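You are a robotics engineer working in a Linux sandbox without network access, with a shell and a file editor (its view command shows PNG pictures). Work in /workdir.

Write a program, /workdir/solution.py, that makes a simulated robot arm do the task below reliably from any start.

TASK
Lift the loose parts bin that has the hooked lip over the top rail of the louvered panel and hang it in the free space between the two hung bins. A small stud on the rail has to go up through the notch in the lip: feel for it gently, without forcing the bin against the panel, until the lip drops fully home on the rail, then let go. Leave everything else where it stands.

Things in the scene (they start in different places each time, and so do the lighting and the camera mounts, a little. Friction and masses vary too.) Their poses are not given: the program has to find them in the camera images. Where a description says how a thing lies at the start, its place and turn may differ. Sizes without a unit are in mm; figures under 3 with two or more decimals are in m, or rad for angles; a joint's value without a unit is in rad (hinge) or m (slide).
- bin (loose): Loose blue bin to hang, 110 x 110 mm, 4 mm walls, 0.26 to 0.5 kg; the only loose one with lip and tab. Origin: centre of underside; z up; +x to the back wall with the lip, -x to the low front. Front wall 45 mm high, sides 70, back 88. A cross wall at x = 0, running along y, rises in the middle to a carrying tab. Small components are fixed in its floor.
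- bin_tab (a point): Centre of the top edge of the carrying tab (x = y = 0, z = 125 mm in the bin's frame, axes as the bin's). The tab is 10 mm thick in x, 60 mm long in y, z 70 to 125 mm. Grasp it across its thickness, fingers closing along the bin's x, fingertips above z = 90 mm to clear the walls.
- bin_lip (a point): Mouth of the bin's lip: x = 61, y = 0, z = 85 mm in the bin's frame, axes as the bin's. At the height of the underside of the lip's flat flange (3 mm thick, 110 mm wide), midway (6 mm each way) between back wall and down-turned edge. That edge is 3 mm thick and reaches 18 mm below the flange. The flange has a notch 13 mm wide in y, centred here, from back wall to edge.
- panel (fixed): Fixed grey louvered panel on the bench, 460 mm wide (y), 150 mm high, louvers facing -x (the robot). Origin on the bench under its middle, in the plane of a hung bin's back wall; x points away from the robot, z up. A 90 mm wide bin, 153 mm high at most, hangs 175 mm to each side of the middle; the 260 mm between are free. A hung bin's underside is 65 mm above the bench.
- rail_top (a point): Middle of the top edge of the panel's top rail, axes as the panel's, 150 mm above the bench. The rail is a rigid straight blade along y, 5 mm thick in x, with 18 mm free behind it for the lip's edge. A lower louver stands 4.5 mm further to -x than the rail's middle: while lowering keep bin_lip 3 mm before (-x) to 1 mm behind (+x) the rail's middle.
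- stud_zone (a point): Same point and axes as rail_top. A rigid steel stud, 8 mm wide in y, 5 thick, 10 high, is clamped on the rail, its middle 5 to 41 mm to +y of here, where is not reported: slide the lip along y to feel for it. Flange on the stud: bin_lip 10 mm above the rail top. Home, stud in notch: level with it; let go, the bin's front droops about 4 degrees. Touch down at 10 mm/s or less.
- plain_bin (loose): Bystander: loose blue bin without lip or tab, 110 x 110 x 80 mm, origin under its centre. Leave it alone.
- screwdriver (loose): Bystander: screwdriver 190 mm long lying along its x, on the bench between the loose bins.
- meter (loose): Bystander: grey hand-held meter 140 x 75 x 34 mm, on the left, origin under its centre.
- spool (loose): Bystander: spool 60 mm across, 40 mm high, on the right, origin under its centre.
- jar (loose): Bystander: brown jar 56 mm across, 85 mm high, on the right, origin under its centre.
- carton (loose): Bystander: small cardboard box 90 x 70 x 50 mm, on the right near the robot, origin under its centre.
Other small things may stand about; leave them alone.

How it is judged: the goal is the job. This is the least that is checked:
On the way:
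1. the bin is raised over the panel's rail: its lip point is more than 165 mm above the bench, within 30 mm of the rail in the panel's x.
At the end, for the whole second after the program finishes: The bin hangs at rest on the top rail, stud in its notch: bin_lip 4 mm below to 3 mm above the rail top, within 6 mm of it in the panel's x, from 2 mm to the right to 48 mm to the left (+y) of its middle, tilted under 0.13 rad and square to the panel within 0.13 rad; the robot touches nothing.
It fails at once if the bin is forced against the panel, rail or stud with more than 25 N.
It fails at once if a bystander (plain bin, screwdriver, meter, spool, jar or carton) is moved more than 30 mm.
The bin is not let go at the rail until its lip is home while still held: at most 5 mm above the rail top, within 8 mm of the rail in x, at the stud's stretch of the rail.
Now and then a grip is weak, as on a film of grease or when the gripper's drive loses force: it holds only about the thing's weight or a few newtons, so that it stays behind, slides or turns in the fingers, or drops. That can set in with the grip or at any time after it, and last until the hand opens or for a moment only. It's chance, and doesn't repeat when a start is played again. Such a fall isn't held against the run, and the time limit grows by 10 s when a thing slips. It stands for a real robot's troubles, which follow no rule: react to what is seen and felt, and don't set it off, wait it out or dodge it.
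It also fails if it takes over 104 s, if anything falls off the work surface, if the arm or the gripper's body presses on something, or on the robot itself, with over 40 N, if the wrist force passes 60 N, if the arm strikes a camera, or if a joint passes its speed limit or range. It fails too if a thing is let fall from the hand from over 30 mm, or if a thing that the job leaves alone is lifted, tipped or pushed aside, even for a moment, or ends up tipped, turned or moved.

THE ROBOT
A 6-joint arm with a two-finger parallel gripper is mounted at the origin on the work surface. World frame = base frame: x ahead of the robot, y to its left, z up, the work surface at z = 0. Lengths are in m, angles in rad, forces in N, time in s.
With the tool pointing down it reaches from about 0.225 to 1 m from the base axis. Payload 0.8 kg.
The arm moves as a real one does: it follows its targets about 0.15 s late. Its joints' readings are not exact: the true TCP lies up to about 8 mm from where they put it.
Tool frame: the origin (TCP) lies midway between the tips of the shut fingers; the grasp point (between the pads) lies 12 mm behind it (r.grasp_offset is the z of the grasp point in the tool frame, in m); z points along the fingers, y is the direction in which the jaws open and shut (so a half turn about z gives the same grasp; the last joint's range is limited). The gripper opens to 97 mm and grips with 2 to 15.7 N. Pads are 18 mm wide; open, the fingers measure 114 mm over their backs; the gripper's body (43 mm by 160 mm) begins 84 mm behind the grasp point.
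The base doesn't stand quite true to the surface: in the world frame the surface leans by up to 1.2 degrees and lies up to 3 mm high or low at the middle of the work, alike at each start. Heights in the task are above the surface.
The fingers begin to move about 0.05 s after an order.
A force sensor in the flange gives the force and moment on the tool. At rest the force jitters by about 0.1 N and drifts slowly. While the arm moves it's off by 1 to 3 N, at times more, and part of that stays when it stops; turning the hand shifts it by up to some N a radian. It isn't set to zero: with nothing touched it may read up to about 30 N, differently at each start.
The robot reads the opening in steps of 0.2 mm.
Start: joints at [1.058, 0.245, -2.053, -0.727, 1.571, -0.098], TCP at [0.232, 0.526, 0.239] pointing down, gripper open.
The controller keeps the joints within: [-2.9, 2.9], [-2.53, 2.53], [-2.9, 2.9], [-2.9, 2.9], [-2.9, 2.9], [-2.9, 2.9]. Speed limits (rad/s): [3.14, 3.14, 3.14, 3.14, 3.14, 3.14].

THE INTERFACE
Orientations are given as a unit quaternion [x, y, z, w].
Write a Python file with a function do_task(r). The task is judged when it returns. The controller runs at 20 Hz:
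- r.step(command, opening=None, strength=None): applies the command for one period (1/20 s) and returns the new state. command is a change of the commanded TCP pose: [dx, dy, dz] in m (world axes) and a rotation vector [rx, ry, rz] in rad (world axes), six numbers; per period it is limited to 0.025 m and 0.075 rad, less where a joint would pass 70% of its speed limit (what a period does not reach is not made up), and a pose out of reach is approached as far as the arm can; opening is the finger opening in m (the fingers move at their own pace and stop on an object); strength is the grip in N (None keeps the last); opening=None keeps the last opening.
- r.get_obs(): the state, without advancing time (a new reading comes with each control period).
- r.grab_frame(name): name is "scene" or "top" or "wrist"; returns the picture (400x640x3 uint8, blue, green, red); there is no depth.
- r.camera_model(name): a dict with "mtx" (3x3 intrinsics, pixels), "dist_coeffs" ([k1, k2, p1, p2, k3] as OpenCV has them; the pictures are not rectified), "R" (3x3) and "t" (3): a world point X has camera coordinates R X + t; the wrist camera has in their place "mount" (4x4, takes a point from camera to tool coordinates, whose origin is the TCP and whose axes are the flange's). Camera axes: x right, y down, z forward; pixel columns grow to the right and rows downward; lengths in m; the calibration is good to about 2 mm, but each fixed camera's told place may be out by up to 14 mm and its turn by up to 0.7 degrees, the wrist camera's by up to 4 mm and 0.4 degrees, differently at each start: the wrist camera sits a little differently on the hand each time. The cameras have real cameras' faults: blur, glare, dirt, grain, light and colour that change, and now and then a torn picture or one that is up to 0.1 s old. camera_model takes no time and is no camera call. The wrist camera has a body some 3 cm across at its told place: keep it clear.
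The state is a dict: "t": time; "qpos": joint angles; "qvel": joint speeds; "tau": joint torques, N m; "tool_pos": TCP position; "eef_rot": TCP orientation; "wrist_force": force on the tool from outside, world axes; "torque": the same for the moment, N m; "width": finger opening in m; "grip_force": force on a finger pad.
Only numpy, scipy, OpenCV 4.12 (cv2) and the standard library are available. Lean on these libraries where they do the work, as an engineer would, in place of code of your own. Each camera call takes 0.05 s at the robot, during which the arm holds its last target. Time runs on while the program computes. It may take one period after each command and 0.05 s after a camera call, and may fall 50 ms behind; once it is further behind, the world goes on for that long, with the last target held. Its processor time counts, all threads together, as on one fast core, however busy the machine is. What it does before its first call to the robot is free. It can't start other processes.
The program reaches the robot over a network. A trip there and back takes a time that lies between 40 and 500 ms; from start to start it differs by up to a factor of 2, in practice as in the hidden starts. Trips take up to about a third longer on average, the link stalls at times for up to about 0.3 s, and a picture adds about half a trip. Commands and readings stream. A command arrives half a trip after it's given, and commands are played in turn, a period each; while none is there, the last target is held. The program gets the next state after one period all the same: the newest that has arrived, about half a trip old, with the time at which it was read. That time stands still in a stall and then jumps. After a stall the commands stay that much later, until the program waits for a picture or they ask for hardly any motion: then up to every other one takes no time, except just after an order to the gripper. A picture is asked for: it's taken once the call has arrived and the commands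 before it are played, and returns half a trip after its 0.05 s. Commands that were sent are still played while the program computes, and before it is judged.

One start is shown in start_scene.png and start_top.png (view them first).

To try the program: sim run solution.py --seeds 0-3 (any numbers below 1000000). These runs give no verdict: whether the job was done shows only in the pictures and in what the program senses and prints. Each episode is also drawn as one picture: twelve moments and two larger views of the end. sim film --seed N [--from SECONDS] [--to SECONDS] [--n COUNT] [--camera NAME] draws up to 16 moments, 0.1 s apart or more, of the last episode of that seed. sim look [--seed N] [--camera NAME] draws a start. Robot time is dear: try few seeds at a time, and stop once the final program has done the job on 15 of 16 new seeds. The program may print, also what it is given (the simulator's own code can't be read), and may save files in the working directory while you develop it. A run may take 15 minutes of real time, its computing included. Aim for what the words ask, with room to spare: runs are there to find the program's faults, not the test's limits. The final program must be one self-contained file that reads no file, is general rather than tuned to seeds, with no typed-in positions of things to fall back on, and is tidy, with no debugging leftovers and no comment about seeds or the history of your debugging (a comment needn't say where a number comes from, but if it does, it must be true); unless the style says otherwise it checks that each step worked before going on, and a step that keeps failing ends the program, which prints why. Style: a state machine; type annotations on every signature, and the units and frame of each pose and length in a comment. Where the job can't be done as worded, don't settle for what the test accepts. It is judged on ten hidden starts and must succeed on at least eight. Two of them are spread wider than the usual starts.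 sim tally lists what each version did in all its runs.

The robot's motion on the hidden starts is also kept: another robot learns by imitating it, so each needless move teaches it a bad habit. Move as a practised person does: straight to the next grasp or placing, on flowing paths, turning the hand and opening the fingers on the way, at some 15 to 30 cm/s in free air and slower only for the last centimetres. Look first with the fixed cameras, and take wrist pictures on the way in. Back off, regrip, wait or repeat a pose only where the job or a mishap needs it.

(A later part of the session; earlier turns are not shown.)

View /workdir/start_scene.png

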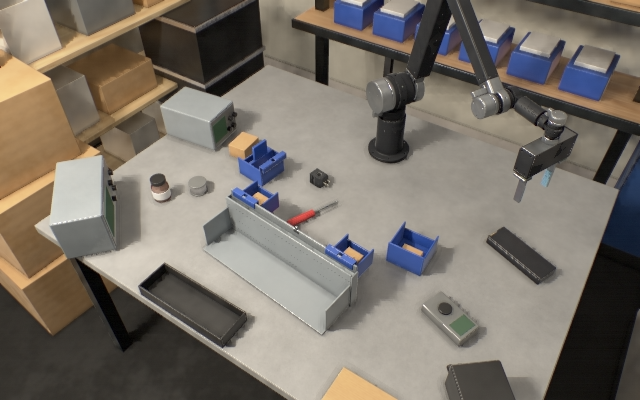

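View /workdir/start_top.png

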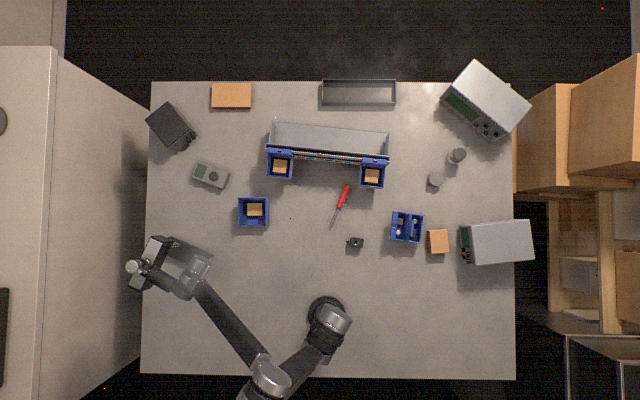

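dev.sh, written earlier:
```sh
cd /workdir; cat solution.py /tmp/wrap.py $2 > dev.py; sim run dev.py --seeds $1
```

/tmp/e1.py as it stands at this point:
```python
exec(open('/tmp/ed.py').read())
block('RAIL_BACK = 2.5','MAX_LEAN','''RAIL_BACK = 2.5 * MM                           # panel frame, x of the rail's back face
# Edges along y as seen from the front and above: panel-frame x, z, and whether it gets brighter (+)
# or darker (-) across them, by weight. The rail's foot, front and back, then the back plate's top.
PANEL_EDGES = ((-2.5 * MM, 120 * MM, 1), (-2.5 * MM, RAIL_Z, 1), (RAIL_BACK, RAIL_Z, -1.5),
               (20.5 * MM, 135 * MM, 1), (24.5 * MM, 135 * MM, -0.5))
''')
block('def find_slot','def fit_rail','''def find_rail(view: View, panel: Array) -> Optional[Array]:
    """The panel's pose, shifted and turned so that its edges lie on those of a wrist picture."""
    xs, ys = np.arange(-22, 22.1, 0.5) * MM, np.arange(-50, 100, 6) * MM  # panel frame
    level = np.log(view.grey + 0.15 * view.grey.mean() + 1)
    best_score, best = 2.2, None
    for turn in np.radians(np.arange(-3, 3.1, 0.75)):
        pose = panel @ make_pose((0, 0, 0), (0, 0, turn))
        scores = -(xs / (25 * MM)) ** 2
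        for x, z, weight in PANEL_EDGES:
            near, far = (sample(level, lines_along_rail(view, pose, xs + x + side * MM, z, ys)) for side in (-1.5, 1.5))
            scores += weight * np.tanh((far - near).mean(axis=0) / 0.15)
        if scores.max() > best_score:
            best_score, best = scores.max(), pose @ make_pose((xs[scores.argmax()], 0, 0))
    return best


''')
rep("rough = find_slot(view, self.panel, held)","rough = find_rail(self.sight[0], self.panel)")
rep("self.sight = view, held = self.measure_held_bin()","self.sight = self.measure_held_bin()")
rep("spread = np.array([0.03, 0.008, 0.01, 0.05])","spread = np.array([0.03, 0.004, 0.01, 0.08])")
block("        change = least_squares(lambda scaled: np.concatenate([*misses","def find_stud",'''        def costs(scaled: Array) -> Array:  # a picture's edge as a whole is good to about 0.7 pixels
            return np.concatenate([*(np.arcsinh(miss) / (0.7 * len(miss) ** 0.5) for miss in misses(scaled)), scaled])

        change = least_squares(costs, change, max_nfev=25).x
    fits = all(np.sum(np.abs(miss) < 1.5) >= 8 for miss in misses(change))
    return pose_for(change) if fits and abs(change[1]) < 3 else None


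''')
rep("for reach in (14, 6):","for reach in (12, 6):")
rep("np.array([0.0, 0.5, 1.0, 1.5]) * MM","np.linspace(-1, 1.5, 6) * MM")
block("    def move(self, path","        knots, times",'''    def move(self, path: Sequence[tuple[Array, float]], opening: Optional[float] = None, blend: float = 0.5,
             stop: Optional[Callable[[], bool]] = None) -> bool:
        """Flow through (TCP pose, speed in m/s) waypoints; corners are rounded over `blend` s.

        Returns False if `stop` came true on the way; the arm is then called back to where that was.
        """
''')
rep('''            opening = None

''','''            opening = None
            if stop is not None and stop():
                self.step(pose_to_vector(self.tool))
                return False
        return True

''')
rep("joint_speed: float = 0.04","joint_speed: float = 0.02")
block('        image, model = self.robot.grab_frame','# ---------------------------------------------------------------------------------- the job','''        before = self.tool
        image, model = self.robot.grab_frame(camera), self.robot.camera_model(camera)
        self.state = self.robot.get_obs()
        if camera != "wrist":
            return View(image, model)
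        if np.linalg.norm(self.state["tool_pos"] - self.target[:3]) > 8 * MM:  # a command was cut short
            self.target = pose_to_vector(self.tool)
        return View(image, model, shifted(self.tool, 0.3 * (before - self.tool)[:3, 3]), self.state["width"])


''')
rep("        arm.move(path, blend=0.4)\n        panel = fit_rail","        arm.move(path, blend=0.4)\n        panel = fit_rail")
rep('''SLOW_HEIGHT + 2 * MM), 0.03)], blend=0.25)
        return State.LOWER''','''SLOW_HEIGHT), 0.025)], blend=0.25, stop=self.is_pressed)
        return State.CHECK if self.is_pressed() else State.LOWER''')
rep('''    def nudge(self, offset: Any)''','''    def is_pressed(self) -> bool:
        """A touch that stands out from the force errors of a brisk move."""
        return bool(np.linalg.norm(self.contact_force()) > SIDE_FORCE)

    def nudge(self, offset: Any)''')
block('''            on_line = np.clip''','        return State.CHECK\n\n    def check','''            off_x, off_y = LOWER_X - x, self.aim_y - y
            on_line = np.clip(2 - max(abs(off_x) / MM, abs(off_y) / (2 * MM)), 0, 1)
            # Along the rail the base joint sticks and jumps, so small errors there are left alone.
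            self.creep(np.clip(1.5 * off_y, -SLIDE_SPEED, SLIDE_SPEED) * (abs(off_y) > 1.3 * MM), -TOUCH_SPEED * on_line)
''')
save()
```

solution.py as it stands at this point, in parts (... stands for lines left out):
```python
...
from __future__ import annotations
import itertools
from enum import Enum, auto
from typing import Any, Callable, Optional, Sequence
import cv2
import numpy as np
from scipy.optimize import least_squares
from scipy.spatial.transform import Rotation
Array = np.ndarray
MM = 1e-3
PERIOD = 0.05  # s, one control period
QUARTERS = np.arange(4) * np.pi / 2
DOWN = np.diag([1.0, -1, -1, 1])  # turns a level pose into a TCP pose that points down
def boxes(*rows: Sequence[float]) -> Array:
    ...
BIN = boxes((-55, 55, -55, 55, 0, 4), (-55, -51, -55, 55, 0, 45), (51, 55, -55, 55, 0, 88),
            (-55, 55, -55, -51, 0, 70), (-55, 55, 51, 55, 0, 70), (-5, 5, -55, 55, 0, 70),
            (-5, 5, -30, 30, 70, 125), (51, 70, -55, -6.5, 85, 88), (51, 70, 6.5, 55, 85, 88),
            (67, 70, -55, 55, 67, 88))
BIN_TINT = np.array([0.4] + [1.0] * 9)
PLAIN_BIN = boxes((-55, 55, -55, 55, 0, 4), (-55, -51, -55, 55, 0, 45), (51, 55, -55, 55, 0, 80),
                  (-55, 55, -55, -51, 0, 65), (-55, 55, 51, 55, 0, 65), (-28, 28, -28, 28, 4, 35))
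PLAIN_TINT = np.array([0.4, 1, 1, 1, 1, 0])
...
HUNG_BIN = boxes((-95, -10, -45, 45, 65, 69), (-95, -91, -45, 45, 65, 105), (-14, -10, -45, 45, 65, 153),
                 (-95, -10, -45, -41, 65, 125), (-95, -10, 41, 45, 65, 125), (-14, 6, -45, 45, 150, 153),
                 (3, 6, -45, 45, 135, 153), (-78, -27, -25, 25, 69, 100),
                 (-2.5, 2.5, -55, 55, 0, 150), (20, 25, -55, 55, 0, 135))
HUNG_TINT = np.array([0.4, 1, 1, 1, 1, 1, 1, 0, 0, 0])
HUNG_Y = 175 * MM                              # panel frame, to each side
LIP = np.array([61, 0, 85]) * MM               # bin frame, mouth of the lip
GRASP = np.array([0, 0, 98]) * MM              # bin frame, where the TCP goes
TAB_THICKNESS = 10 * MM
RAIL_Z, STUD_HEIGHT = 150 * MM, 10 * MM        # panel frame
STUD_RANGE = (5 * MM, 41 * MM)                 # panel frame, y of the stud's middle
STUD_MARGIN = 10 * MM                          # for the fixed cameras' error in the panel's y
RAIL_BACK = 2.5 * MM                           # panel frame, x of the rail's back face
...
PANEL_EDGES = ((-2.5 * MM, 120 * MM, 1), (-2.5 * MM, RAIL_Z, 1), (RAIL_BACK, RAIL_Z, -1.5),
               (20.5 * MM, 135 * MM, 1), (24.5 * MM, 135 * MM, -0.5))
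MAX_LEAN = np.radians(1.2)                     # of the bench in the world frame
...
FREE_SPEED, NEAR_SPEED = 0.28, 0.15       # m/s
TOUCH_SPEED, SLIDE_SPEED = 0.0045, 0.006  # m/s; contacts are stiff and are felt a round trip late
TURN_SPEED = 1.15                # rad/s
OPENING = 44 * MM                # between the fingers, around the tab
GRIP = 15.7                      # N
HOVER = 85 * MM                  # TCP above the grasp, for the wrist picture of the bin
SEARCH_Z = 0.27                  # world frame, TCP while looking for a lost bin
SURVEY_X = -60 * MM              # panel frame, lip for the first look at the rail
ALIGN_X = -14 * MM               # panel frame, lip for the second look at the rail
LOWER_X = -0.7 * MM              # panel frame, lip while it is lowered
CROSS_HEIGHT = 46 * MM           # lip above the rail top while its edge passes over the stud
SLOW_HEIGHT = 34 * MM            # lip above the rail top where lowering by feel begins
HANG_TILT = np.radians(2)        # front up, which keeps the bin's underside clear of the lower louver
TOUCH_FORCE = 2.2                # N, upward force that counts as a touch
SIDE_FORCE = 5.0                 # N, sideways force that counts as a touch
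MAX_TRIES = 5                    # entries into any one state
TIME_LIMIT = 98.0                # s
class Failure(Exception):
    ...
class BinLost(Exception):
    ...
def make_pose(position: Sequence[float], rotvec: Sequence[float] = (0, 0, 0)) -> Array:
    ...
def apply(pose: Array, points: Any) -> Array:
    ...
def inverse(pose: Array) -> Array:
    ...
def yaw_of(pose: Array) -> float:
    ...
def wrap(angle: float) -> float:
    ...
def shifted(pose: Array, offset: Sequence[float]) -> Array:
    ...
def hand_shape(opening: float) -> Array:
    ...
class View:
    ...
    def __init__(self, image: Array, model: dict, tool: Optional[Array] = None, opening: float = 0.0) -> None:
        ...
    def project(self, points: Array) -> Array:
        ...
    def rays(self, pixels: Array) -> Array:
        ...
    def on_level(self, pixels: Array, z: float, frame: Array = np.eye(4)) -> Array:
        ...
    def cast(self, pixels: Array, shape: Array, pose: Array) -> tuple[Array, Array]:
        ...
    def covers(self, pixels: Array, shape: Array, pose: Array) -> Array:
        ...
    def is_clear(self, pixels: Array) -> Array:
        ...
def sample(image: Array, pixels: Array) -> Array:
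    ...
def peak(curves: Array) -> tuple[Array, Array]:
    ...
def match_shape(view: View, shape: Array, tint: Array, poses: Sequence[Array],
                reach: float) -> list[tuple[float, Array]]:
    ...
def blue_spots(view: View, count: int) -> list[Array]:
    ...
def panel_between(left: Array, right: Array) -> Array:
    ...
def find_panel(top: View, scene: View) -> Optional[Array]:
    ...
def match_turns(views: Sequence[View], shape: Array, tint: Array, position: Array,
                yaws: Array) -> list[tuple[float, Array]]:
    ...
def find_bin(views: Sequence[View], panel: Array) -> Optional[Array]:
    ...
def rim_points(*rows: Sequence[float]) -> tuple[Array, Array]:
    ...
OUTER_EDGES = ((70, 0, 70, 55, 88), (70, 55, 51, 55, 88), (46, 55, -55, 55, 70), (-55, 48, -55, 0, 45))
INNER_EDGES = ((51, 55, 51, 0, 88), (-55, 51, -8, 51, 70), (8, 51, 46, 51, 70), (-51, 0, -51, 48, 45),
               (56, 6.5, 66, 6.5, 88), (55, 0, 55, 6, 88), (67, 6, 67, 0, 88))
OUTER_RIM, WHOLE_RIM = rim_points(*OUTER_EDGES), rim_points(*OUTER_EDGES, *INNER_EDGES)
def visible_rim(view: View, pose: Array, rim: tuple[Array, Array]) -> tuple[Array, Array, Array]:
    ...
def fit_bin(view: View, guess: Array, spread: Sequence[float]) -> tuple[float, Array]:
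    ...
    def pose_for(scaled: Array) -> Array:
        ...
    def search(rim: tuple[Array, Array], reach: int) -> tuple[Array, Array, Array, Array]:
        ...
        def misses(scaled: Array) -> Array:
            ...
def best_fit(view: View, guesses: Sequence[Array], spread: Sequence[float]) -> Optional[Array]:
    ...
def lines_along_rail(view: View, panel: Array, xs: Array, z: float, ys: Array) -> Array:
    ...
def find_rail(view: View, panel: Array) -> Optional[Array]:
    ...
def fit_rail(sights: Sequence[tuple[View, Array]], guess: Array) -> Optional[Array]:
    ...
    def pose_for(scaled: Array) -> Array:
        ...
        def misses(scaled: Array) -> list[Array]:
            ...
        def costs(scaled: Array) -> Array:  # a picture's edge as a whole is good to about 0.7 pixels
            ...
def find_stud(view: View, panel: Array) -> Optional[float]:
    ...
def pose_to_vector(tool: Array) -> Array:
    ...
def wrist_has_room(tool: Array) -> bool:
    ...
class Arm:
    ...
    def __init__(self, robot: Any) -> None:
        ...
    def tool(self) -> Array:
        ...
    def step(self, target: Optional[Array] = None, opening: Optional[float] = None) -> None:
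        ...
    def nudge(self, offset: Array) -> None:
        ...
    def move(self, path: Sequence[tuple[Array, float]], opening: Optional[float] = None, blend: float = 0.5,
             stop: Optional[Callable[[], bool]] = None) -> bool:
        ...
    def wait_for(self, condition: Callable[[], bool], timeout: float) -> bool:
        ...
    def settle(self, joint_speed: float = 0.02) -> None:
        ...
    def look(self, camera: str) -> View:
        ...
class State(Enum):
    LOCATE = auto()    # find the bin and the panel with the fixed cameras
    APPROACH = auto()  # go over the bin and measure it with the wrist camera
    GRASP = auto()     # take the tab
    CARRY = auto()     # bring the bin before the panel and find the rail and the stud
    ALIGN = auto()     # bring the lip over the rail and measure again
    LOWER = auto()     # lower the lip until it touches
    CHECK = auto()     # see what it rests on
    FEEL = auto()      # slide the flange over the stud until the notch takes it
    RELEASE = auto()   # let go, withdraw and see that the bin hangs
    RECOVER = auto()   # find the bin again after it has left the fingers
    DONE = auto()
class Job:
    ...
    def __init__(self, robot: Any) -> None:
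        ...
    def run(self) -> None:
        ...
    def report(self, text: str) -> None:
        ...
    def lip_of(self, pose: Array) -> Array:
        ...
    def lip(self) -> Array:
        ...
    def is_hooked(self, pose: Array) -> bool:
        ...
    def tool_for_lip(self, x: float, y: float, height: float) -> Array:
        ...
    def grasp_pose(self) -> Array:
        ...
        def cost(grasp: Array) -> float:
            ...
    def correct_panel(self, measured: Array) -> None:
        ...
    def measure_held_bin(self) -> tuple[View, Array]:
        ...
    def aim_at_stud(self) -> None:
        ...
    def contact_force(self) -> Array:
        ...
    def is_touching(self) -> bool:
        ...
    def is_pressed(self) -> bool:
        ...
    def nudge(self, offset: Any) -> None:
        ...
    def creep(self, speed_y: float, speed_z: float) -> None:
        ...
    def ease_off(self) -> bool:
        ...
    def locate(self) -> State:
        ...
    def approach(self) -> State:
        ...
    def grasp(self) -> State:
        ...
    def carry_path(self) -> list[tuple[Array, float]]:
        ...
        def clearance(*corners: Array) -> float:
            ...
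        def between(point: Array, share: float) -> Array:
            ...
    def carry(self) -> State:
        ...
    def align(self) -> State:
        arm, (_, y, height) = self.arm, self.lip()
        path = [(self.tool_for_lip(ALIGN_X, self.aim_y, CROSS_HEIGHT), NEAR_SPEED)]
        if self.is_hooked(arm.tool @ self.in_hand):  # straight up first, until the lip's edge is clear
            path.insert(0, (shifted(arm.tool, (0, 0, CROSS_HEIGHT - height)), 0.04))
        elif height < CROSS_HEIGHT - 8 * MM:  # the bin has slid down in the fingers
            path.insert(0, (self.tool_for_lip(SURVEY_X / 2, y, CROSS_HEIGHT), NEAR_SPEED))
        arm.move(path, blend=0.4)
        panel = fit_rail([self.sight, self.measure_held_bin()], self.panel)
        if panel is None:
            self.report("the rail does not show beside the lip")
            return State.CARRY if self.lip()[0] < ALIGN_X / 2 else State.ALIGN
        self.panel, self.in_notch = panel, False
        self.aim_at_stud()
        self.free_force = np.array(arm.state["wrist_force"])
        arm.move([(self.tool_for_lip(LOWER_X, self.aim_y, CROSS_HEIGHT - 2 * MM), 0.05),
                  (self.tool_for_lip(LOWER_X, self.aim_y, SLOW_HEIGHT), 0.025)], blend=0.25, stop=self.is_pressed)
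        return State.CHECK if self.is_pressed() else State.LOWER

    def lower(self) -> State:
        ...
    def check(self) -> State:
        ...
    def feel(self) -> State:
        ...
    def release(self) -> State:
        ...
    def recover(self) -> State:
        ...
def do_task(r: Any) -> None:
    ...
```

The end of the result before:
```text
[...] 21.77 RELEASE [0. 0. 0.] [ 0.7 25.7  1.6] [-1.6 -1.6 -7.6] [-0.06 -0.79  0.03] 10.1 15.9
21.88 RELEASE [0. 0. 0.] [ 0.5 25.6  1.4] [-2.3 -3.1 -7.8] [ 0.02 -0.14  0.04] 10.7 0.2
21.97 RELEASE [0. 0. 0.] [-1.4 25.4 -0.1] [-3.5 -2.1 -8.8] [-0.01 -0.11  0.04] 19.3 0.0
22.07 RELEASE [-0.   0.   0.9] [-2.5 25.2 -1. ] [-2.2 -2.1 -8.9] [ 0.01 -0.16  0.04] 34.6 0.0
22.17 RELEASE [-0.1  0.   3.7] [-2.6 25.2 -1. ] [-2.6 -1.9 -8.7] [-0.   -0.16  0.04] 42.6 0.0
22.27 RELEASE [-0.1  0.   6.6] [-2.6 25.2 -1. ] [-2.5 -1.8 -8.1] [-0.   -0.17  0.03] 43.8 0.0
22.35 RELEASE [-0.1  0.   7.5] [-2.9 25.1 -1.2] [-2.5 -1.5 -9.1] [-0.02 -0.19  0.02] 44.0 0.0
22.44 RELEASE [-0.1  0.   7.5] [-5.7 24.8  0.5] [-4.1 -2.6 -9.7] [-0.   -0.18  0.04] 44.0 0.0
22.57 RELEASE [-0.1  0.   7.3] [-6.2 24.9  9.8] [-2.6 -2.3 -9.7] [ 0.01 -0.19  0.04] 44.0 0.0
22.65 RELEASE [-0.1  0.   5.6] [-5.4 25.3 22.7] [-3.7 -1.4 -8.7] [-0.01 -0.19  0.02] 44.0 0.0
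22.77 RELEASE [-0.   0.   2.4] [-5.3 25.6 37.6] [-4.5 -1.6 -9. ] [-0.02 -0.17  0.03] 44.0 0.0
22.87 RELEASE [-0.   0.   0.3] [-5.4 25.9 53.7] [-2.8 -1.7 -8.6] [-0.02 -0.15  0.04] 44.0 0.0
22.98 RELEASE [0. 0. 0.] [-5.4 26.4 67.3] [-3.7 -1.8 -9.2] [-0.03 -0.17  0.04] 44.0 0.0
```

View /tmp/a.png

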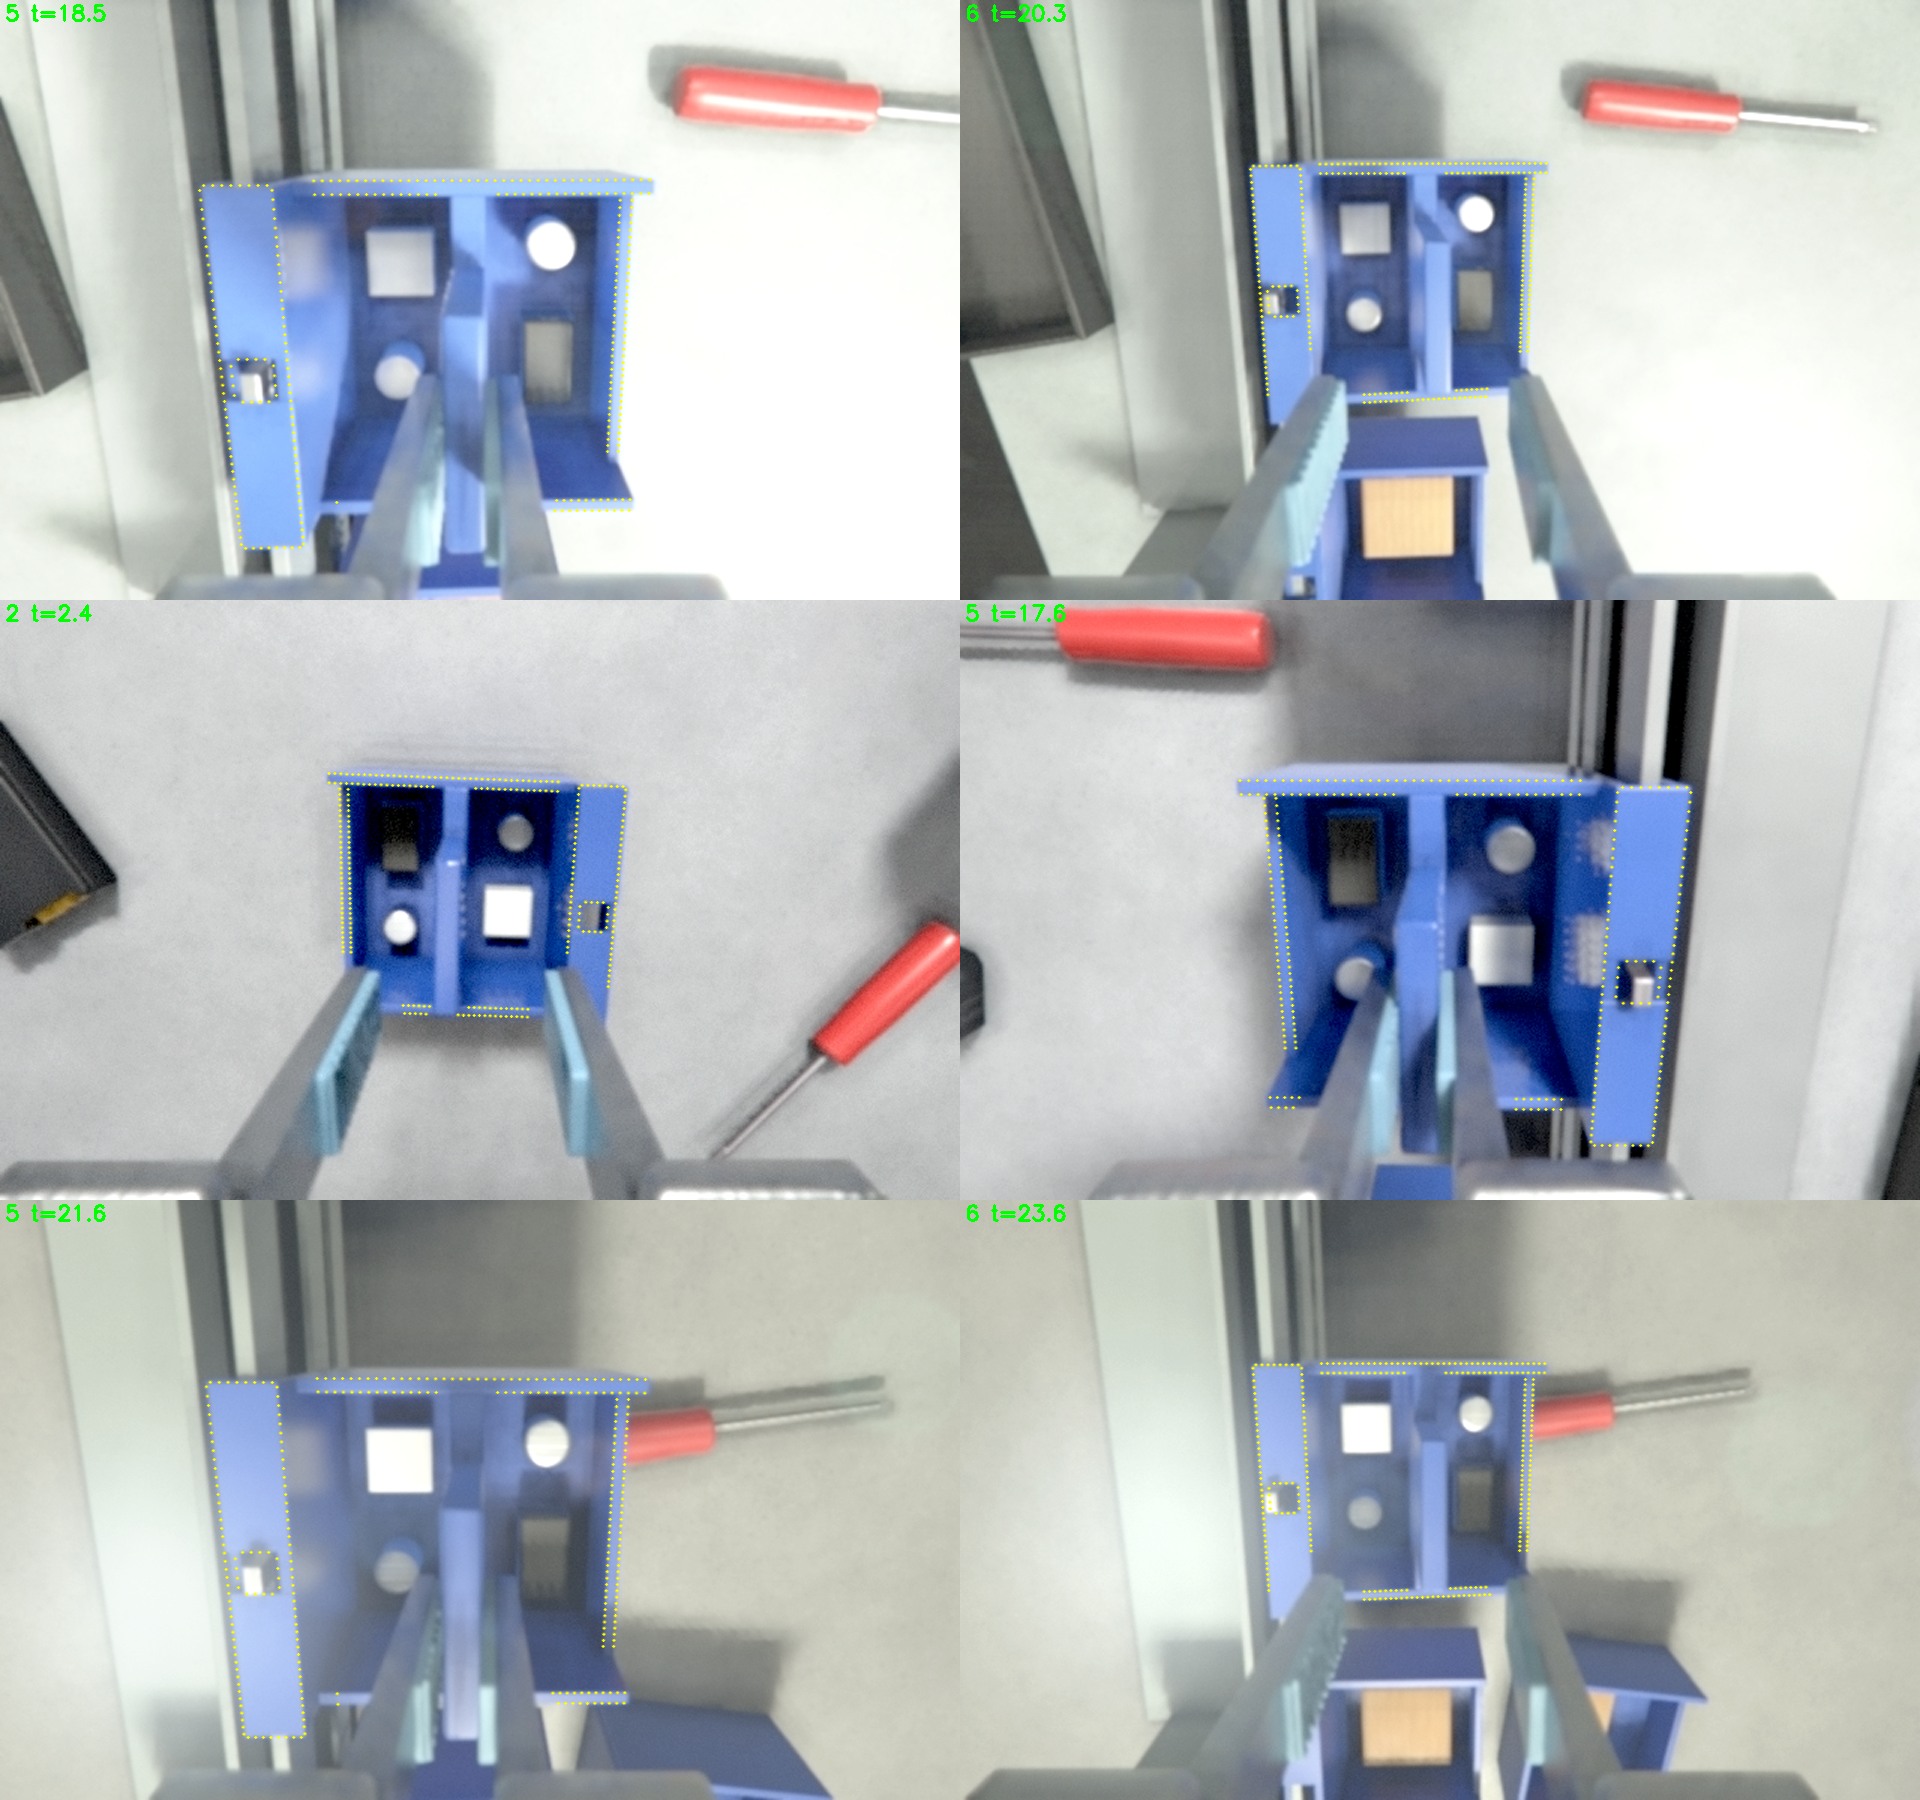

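```bash
cd /workdir; cat > /tmp/e1.py <<'E'
exec(open('/tmp/ed.py').read())
rep('''        arm.move([(self.tool_for_lip(LOWER_X, self.aim_y, CROSS_HEIGHT - 2 * MM), 0.05),
                  (self.tool_for_lip(LOWER_X, self.aim_y, SLOW_HEIGHT), 0.025)], blend=0.25, stop=self.is_pressed)
''','''        short = LOWER_X - 1.5 * MM  # joint friction carries the hand on a little as it turns downward
        arm.move([(self.tool_for_lip(short, self.aim_y, CROSS_HEIGHT - 3 * MM), 0.05),
                  (self.tool_for_lip(short, self.aim_y, SLOW_HEIGHT), 0.025)], blend=0.25, stop=self.is_pressed)
''')
save()
E
python3 /tmp/e1.py; bash /tmp/dev.sh 4-11 | grep -v -E "LOCATE|drawn"
```

```text
seed 4: ran (39.25 s, 0.28 s of it while the program computed)
  peaks (forces smoothed over 0.04 s; joint_speed as a share of its limit): {'wrist_N': 21.66, 'joint_speed': 0.48}
  printed:
    key 160067
      0.5 s  APPROACH
      3.0 s  GRASP
      4.6 s  CARRY
      7.6 s  ALIGN
      9.8 s  LOWER
     14.8 s  CHECK
     15.1 s  lip at x 0.4, y 32.0, 14.0 mm above the rail
     15.1 s  FEEL
     21.0 s  LOWER
     21.1 s  CHECK
     22.9 s  lip at x -2.7, y 37.1, 18.0 mm above the rail
     22.9 s  ALIGN
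     25.7 s  LOWER
     35.5 s  CHECK
     35.9 s  lip at x 2.6, y 32.7, -5.4 mm above the rail
     35.9 s  RELEASE
     37.8 s  the bin hangs on the rail
    shares [1.0, 0.91, 0.91, 0.92, 0.92, 0.91, 0.93, 1.0] stud [33.6, 32.7, 32.2]
    railz [-2.8, -5.5, -7.4]
seed 5: ran (43.62 s, 0.3 s of it while the program computed)
  peaks (forces smoothed over 0.04 s; joint_speed as a share of its limit): {'wrist_N': 7.38, 'joint_speed': 0.39}
  printed:
    key 75510
      0.5 s  APPROACH
      3.3 s  GRASP
      4.8 s  CARRY
      7.2 s  ALIGN
      9.1 s  LOWER
     14.1 s  CHECK
     14.3 s  lip at x -0.3, y 10.1, 16.7 mm above the rail
     14.3 s  ALIGN
     17.0 s  LOWER
     21.4 s  CHECK
     21.6 s  lip at x -0.2, y 10.0, 17.7 mm above the rail
     21.6 s  ALIGN
     24.2 s  LOWER
     28.3 s  CHECK
     28.6 s  lip at x -0.5, y 9.4, 18.4 mm above the rail
     28.6 s  ALIGN
     31.2 s  LOWER
     35.4 s  CHECK
     35.7 s  lip at x -0.8, y 10.0, 18.8 mm above the rail
     35.7 s  ALIGN
     38.5 s  LOWER
     42.0 s  CHECK
     42.3 s  lip at x -0.0, y 9.2, 21.9 mm above the rail
    Stopped ALIGN was tried 5 times and the bin does not hang
    shares [1.0, 0.85, 0.86, 0.86, 0.85, 0.84, 0.84, 0.85, 0.85, 0.86, 0.86, 0.86] stud [11.0, 9.9, 9.6, 9.3, 9.2, 8.6]
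    railz [-5.1, -7.7, -8.5, -9.2, -9.6, -11.0]
seed 6: ran (25.51 s, 0.33 s of it while the program computed)
  peaks (forces smoothed over 0.04 s; joint_speed as a share of its limit): {'wrist_N': 4.66, 'joint_speed': 0.51}
  printed:
    key 185532
      0.4 s  APPROACH
      4.9 s  GRASP
      6.4 s  CARRY
     10.3 s  ALIGN
     12.5 s  LOWER
     22.2 s  CHECK
     22.4 s  lip at x 0.7, y 37.8, 1.7 mm above the rail
     22.4 s  RELEASE
     24.2 s  the bin hangs on the rail
    shares [1.0, 0.94, 0.93, 0.97, 0.98] stud [37.2, 37.3]
    railz [-3.6, -3.7]
seed 7: ran (27.52 s, 0.49 s of it while the program computed)
  peaks (forces smoothed over 0.04 s; joint_speed as a share of its limit): {'wrist_N': 8.69, 'joint_speed': 0.48}
  printed:
    key 41229
      0.4 s  APPROACH
      5.2 s  GRASP
      6.8 s  CARRY
     11.1 s  ALIGN
     13.4 s  LOWER
     21.8 s  CHECK
     22.0 s  lip at x 0.7, y 17.1, 5.9 mm above the rail
     22.0 s  FEEL
     23.9 s  LOWER
     24.0 s  CHECK
     24.3 s  lip at x -1.7, y 17.6, 5.5 mm above the rail
     24.3 s  RELEASE
     26.1 s  the bin hangs on the rail
    shares [0.98, 0.89, 0.95, 0.97, 0.95, 0.99] stud [16.3, 16.4]
    railz [-8.2, -8.5]
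seed 8: ran (21.36 s, 0.28 s of it while the program computed)
  peaks (forces smoothed over 0.04 s; joint_speed as a share of its limit): {'wrist_N': 6.21, 'joint_speed': 0.53}
  printed:
    key 272685
      0.3 s  APPROACH
      3.0 s  GRASP
      4.4 s  CARRY
      7.0 s  ALIGN
      9.0 s  LOWER
     18.1 s  CHECK
     18.4 s  lip at x 0.3, y 42.0, 0.8 mm above the rail
     18.4 s  RELEASE
     20.0 s  the bin hangs on the rail
    shares [1.0, 0.97, 0.97, 0.97, 0.99] stud [41.4, 41.5]
    railz [-4.1, -3.9]
seed 9: ran (23.28 s, 0.23 s of it while the program computed)
  peaks (forces smoothed over 0.04 s; joint_speed as a share of its limit): {'wrist_N': 5.6, 'joint_speed': 0.26}
  printed:
    key 200219
      0.5 s  APPROACH
      4.6 s  GRASP
      6.1 s  CARRY
      8.9 s  ALIGN
     11.0 s  LOWER
     19.6 s  CHECK
     19.9 s  lip at x 0.5, y 32.1, 2.2 mm above the rail
     19.9 s  RELEASE
     21.9 s  the bin hangs on the rail
    shares [1.0, 0.93, 0.93, 0.95, 0.96] stud [31.9, 31.8]
    railz [-6.3, -6.6]
seed 10: ran (21.61 s, 0.33 s of it while the program computed)
  peaks (forces smoothed over 0.04 s; joint_speed as a share of its limit): {'wrist_N': 8.04, 'joint_speed': 0.54}
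  printed:
    key 134328
      0.4 s  APPROACH
      2.9 s  GRASP
      4.4 s  CARRY
      7.4 s  ALIGN
      9.5 s  LOWER
     18.1 s  CHECK
     18.4 s  lip at x -0.6, y 32.7, -1.7 mm above the rail
     18.4 s  RELEASE
     20.2 s  the bin hangs on the rail
    shares [0.99, 0.87, 0.93, 0.97, 0.98] stud [33.0, 31.6]
    railz [-0.8, -5.4]
seed 11: ran (24.22 s, 0.46 s of it while the program computed)
  peaks (forces smoothed over 0.04 s; joint_speed as a share of its limit): {'wrist_N': 6.99, 'joint_speed': 0.47}
  printed:
    key 197195
      0.3 s  APPROACH
      3.2 s  GRASP
      4.8 s  CARRY
      8.9 s  ALIGN
     11.0 s  LOWER
     20.8 s  CHECK
     21.0 s  lip at x 0.3, y 7.3, 1.5 mm above the rail
     21.0 s  RELEASE
     22.8 s  the bin hangs on the rail
    shares [1.0, 0.93, 0.96, 0.97, 1.0] stud [7.6, 6.9]
    railz [-7.7, -9.3]
8 run
```

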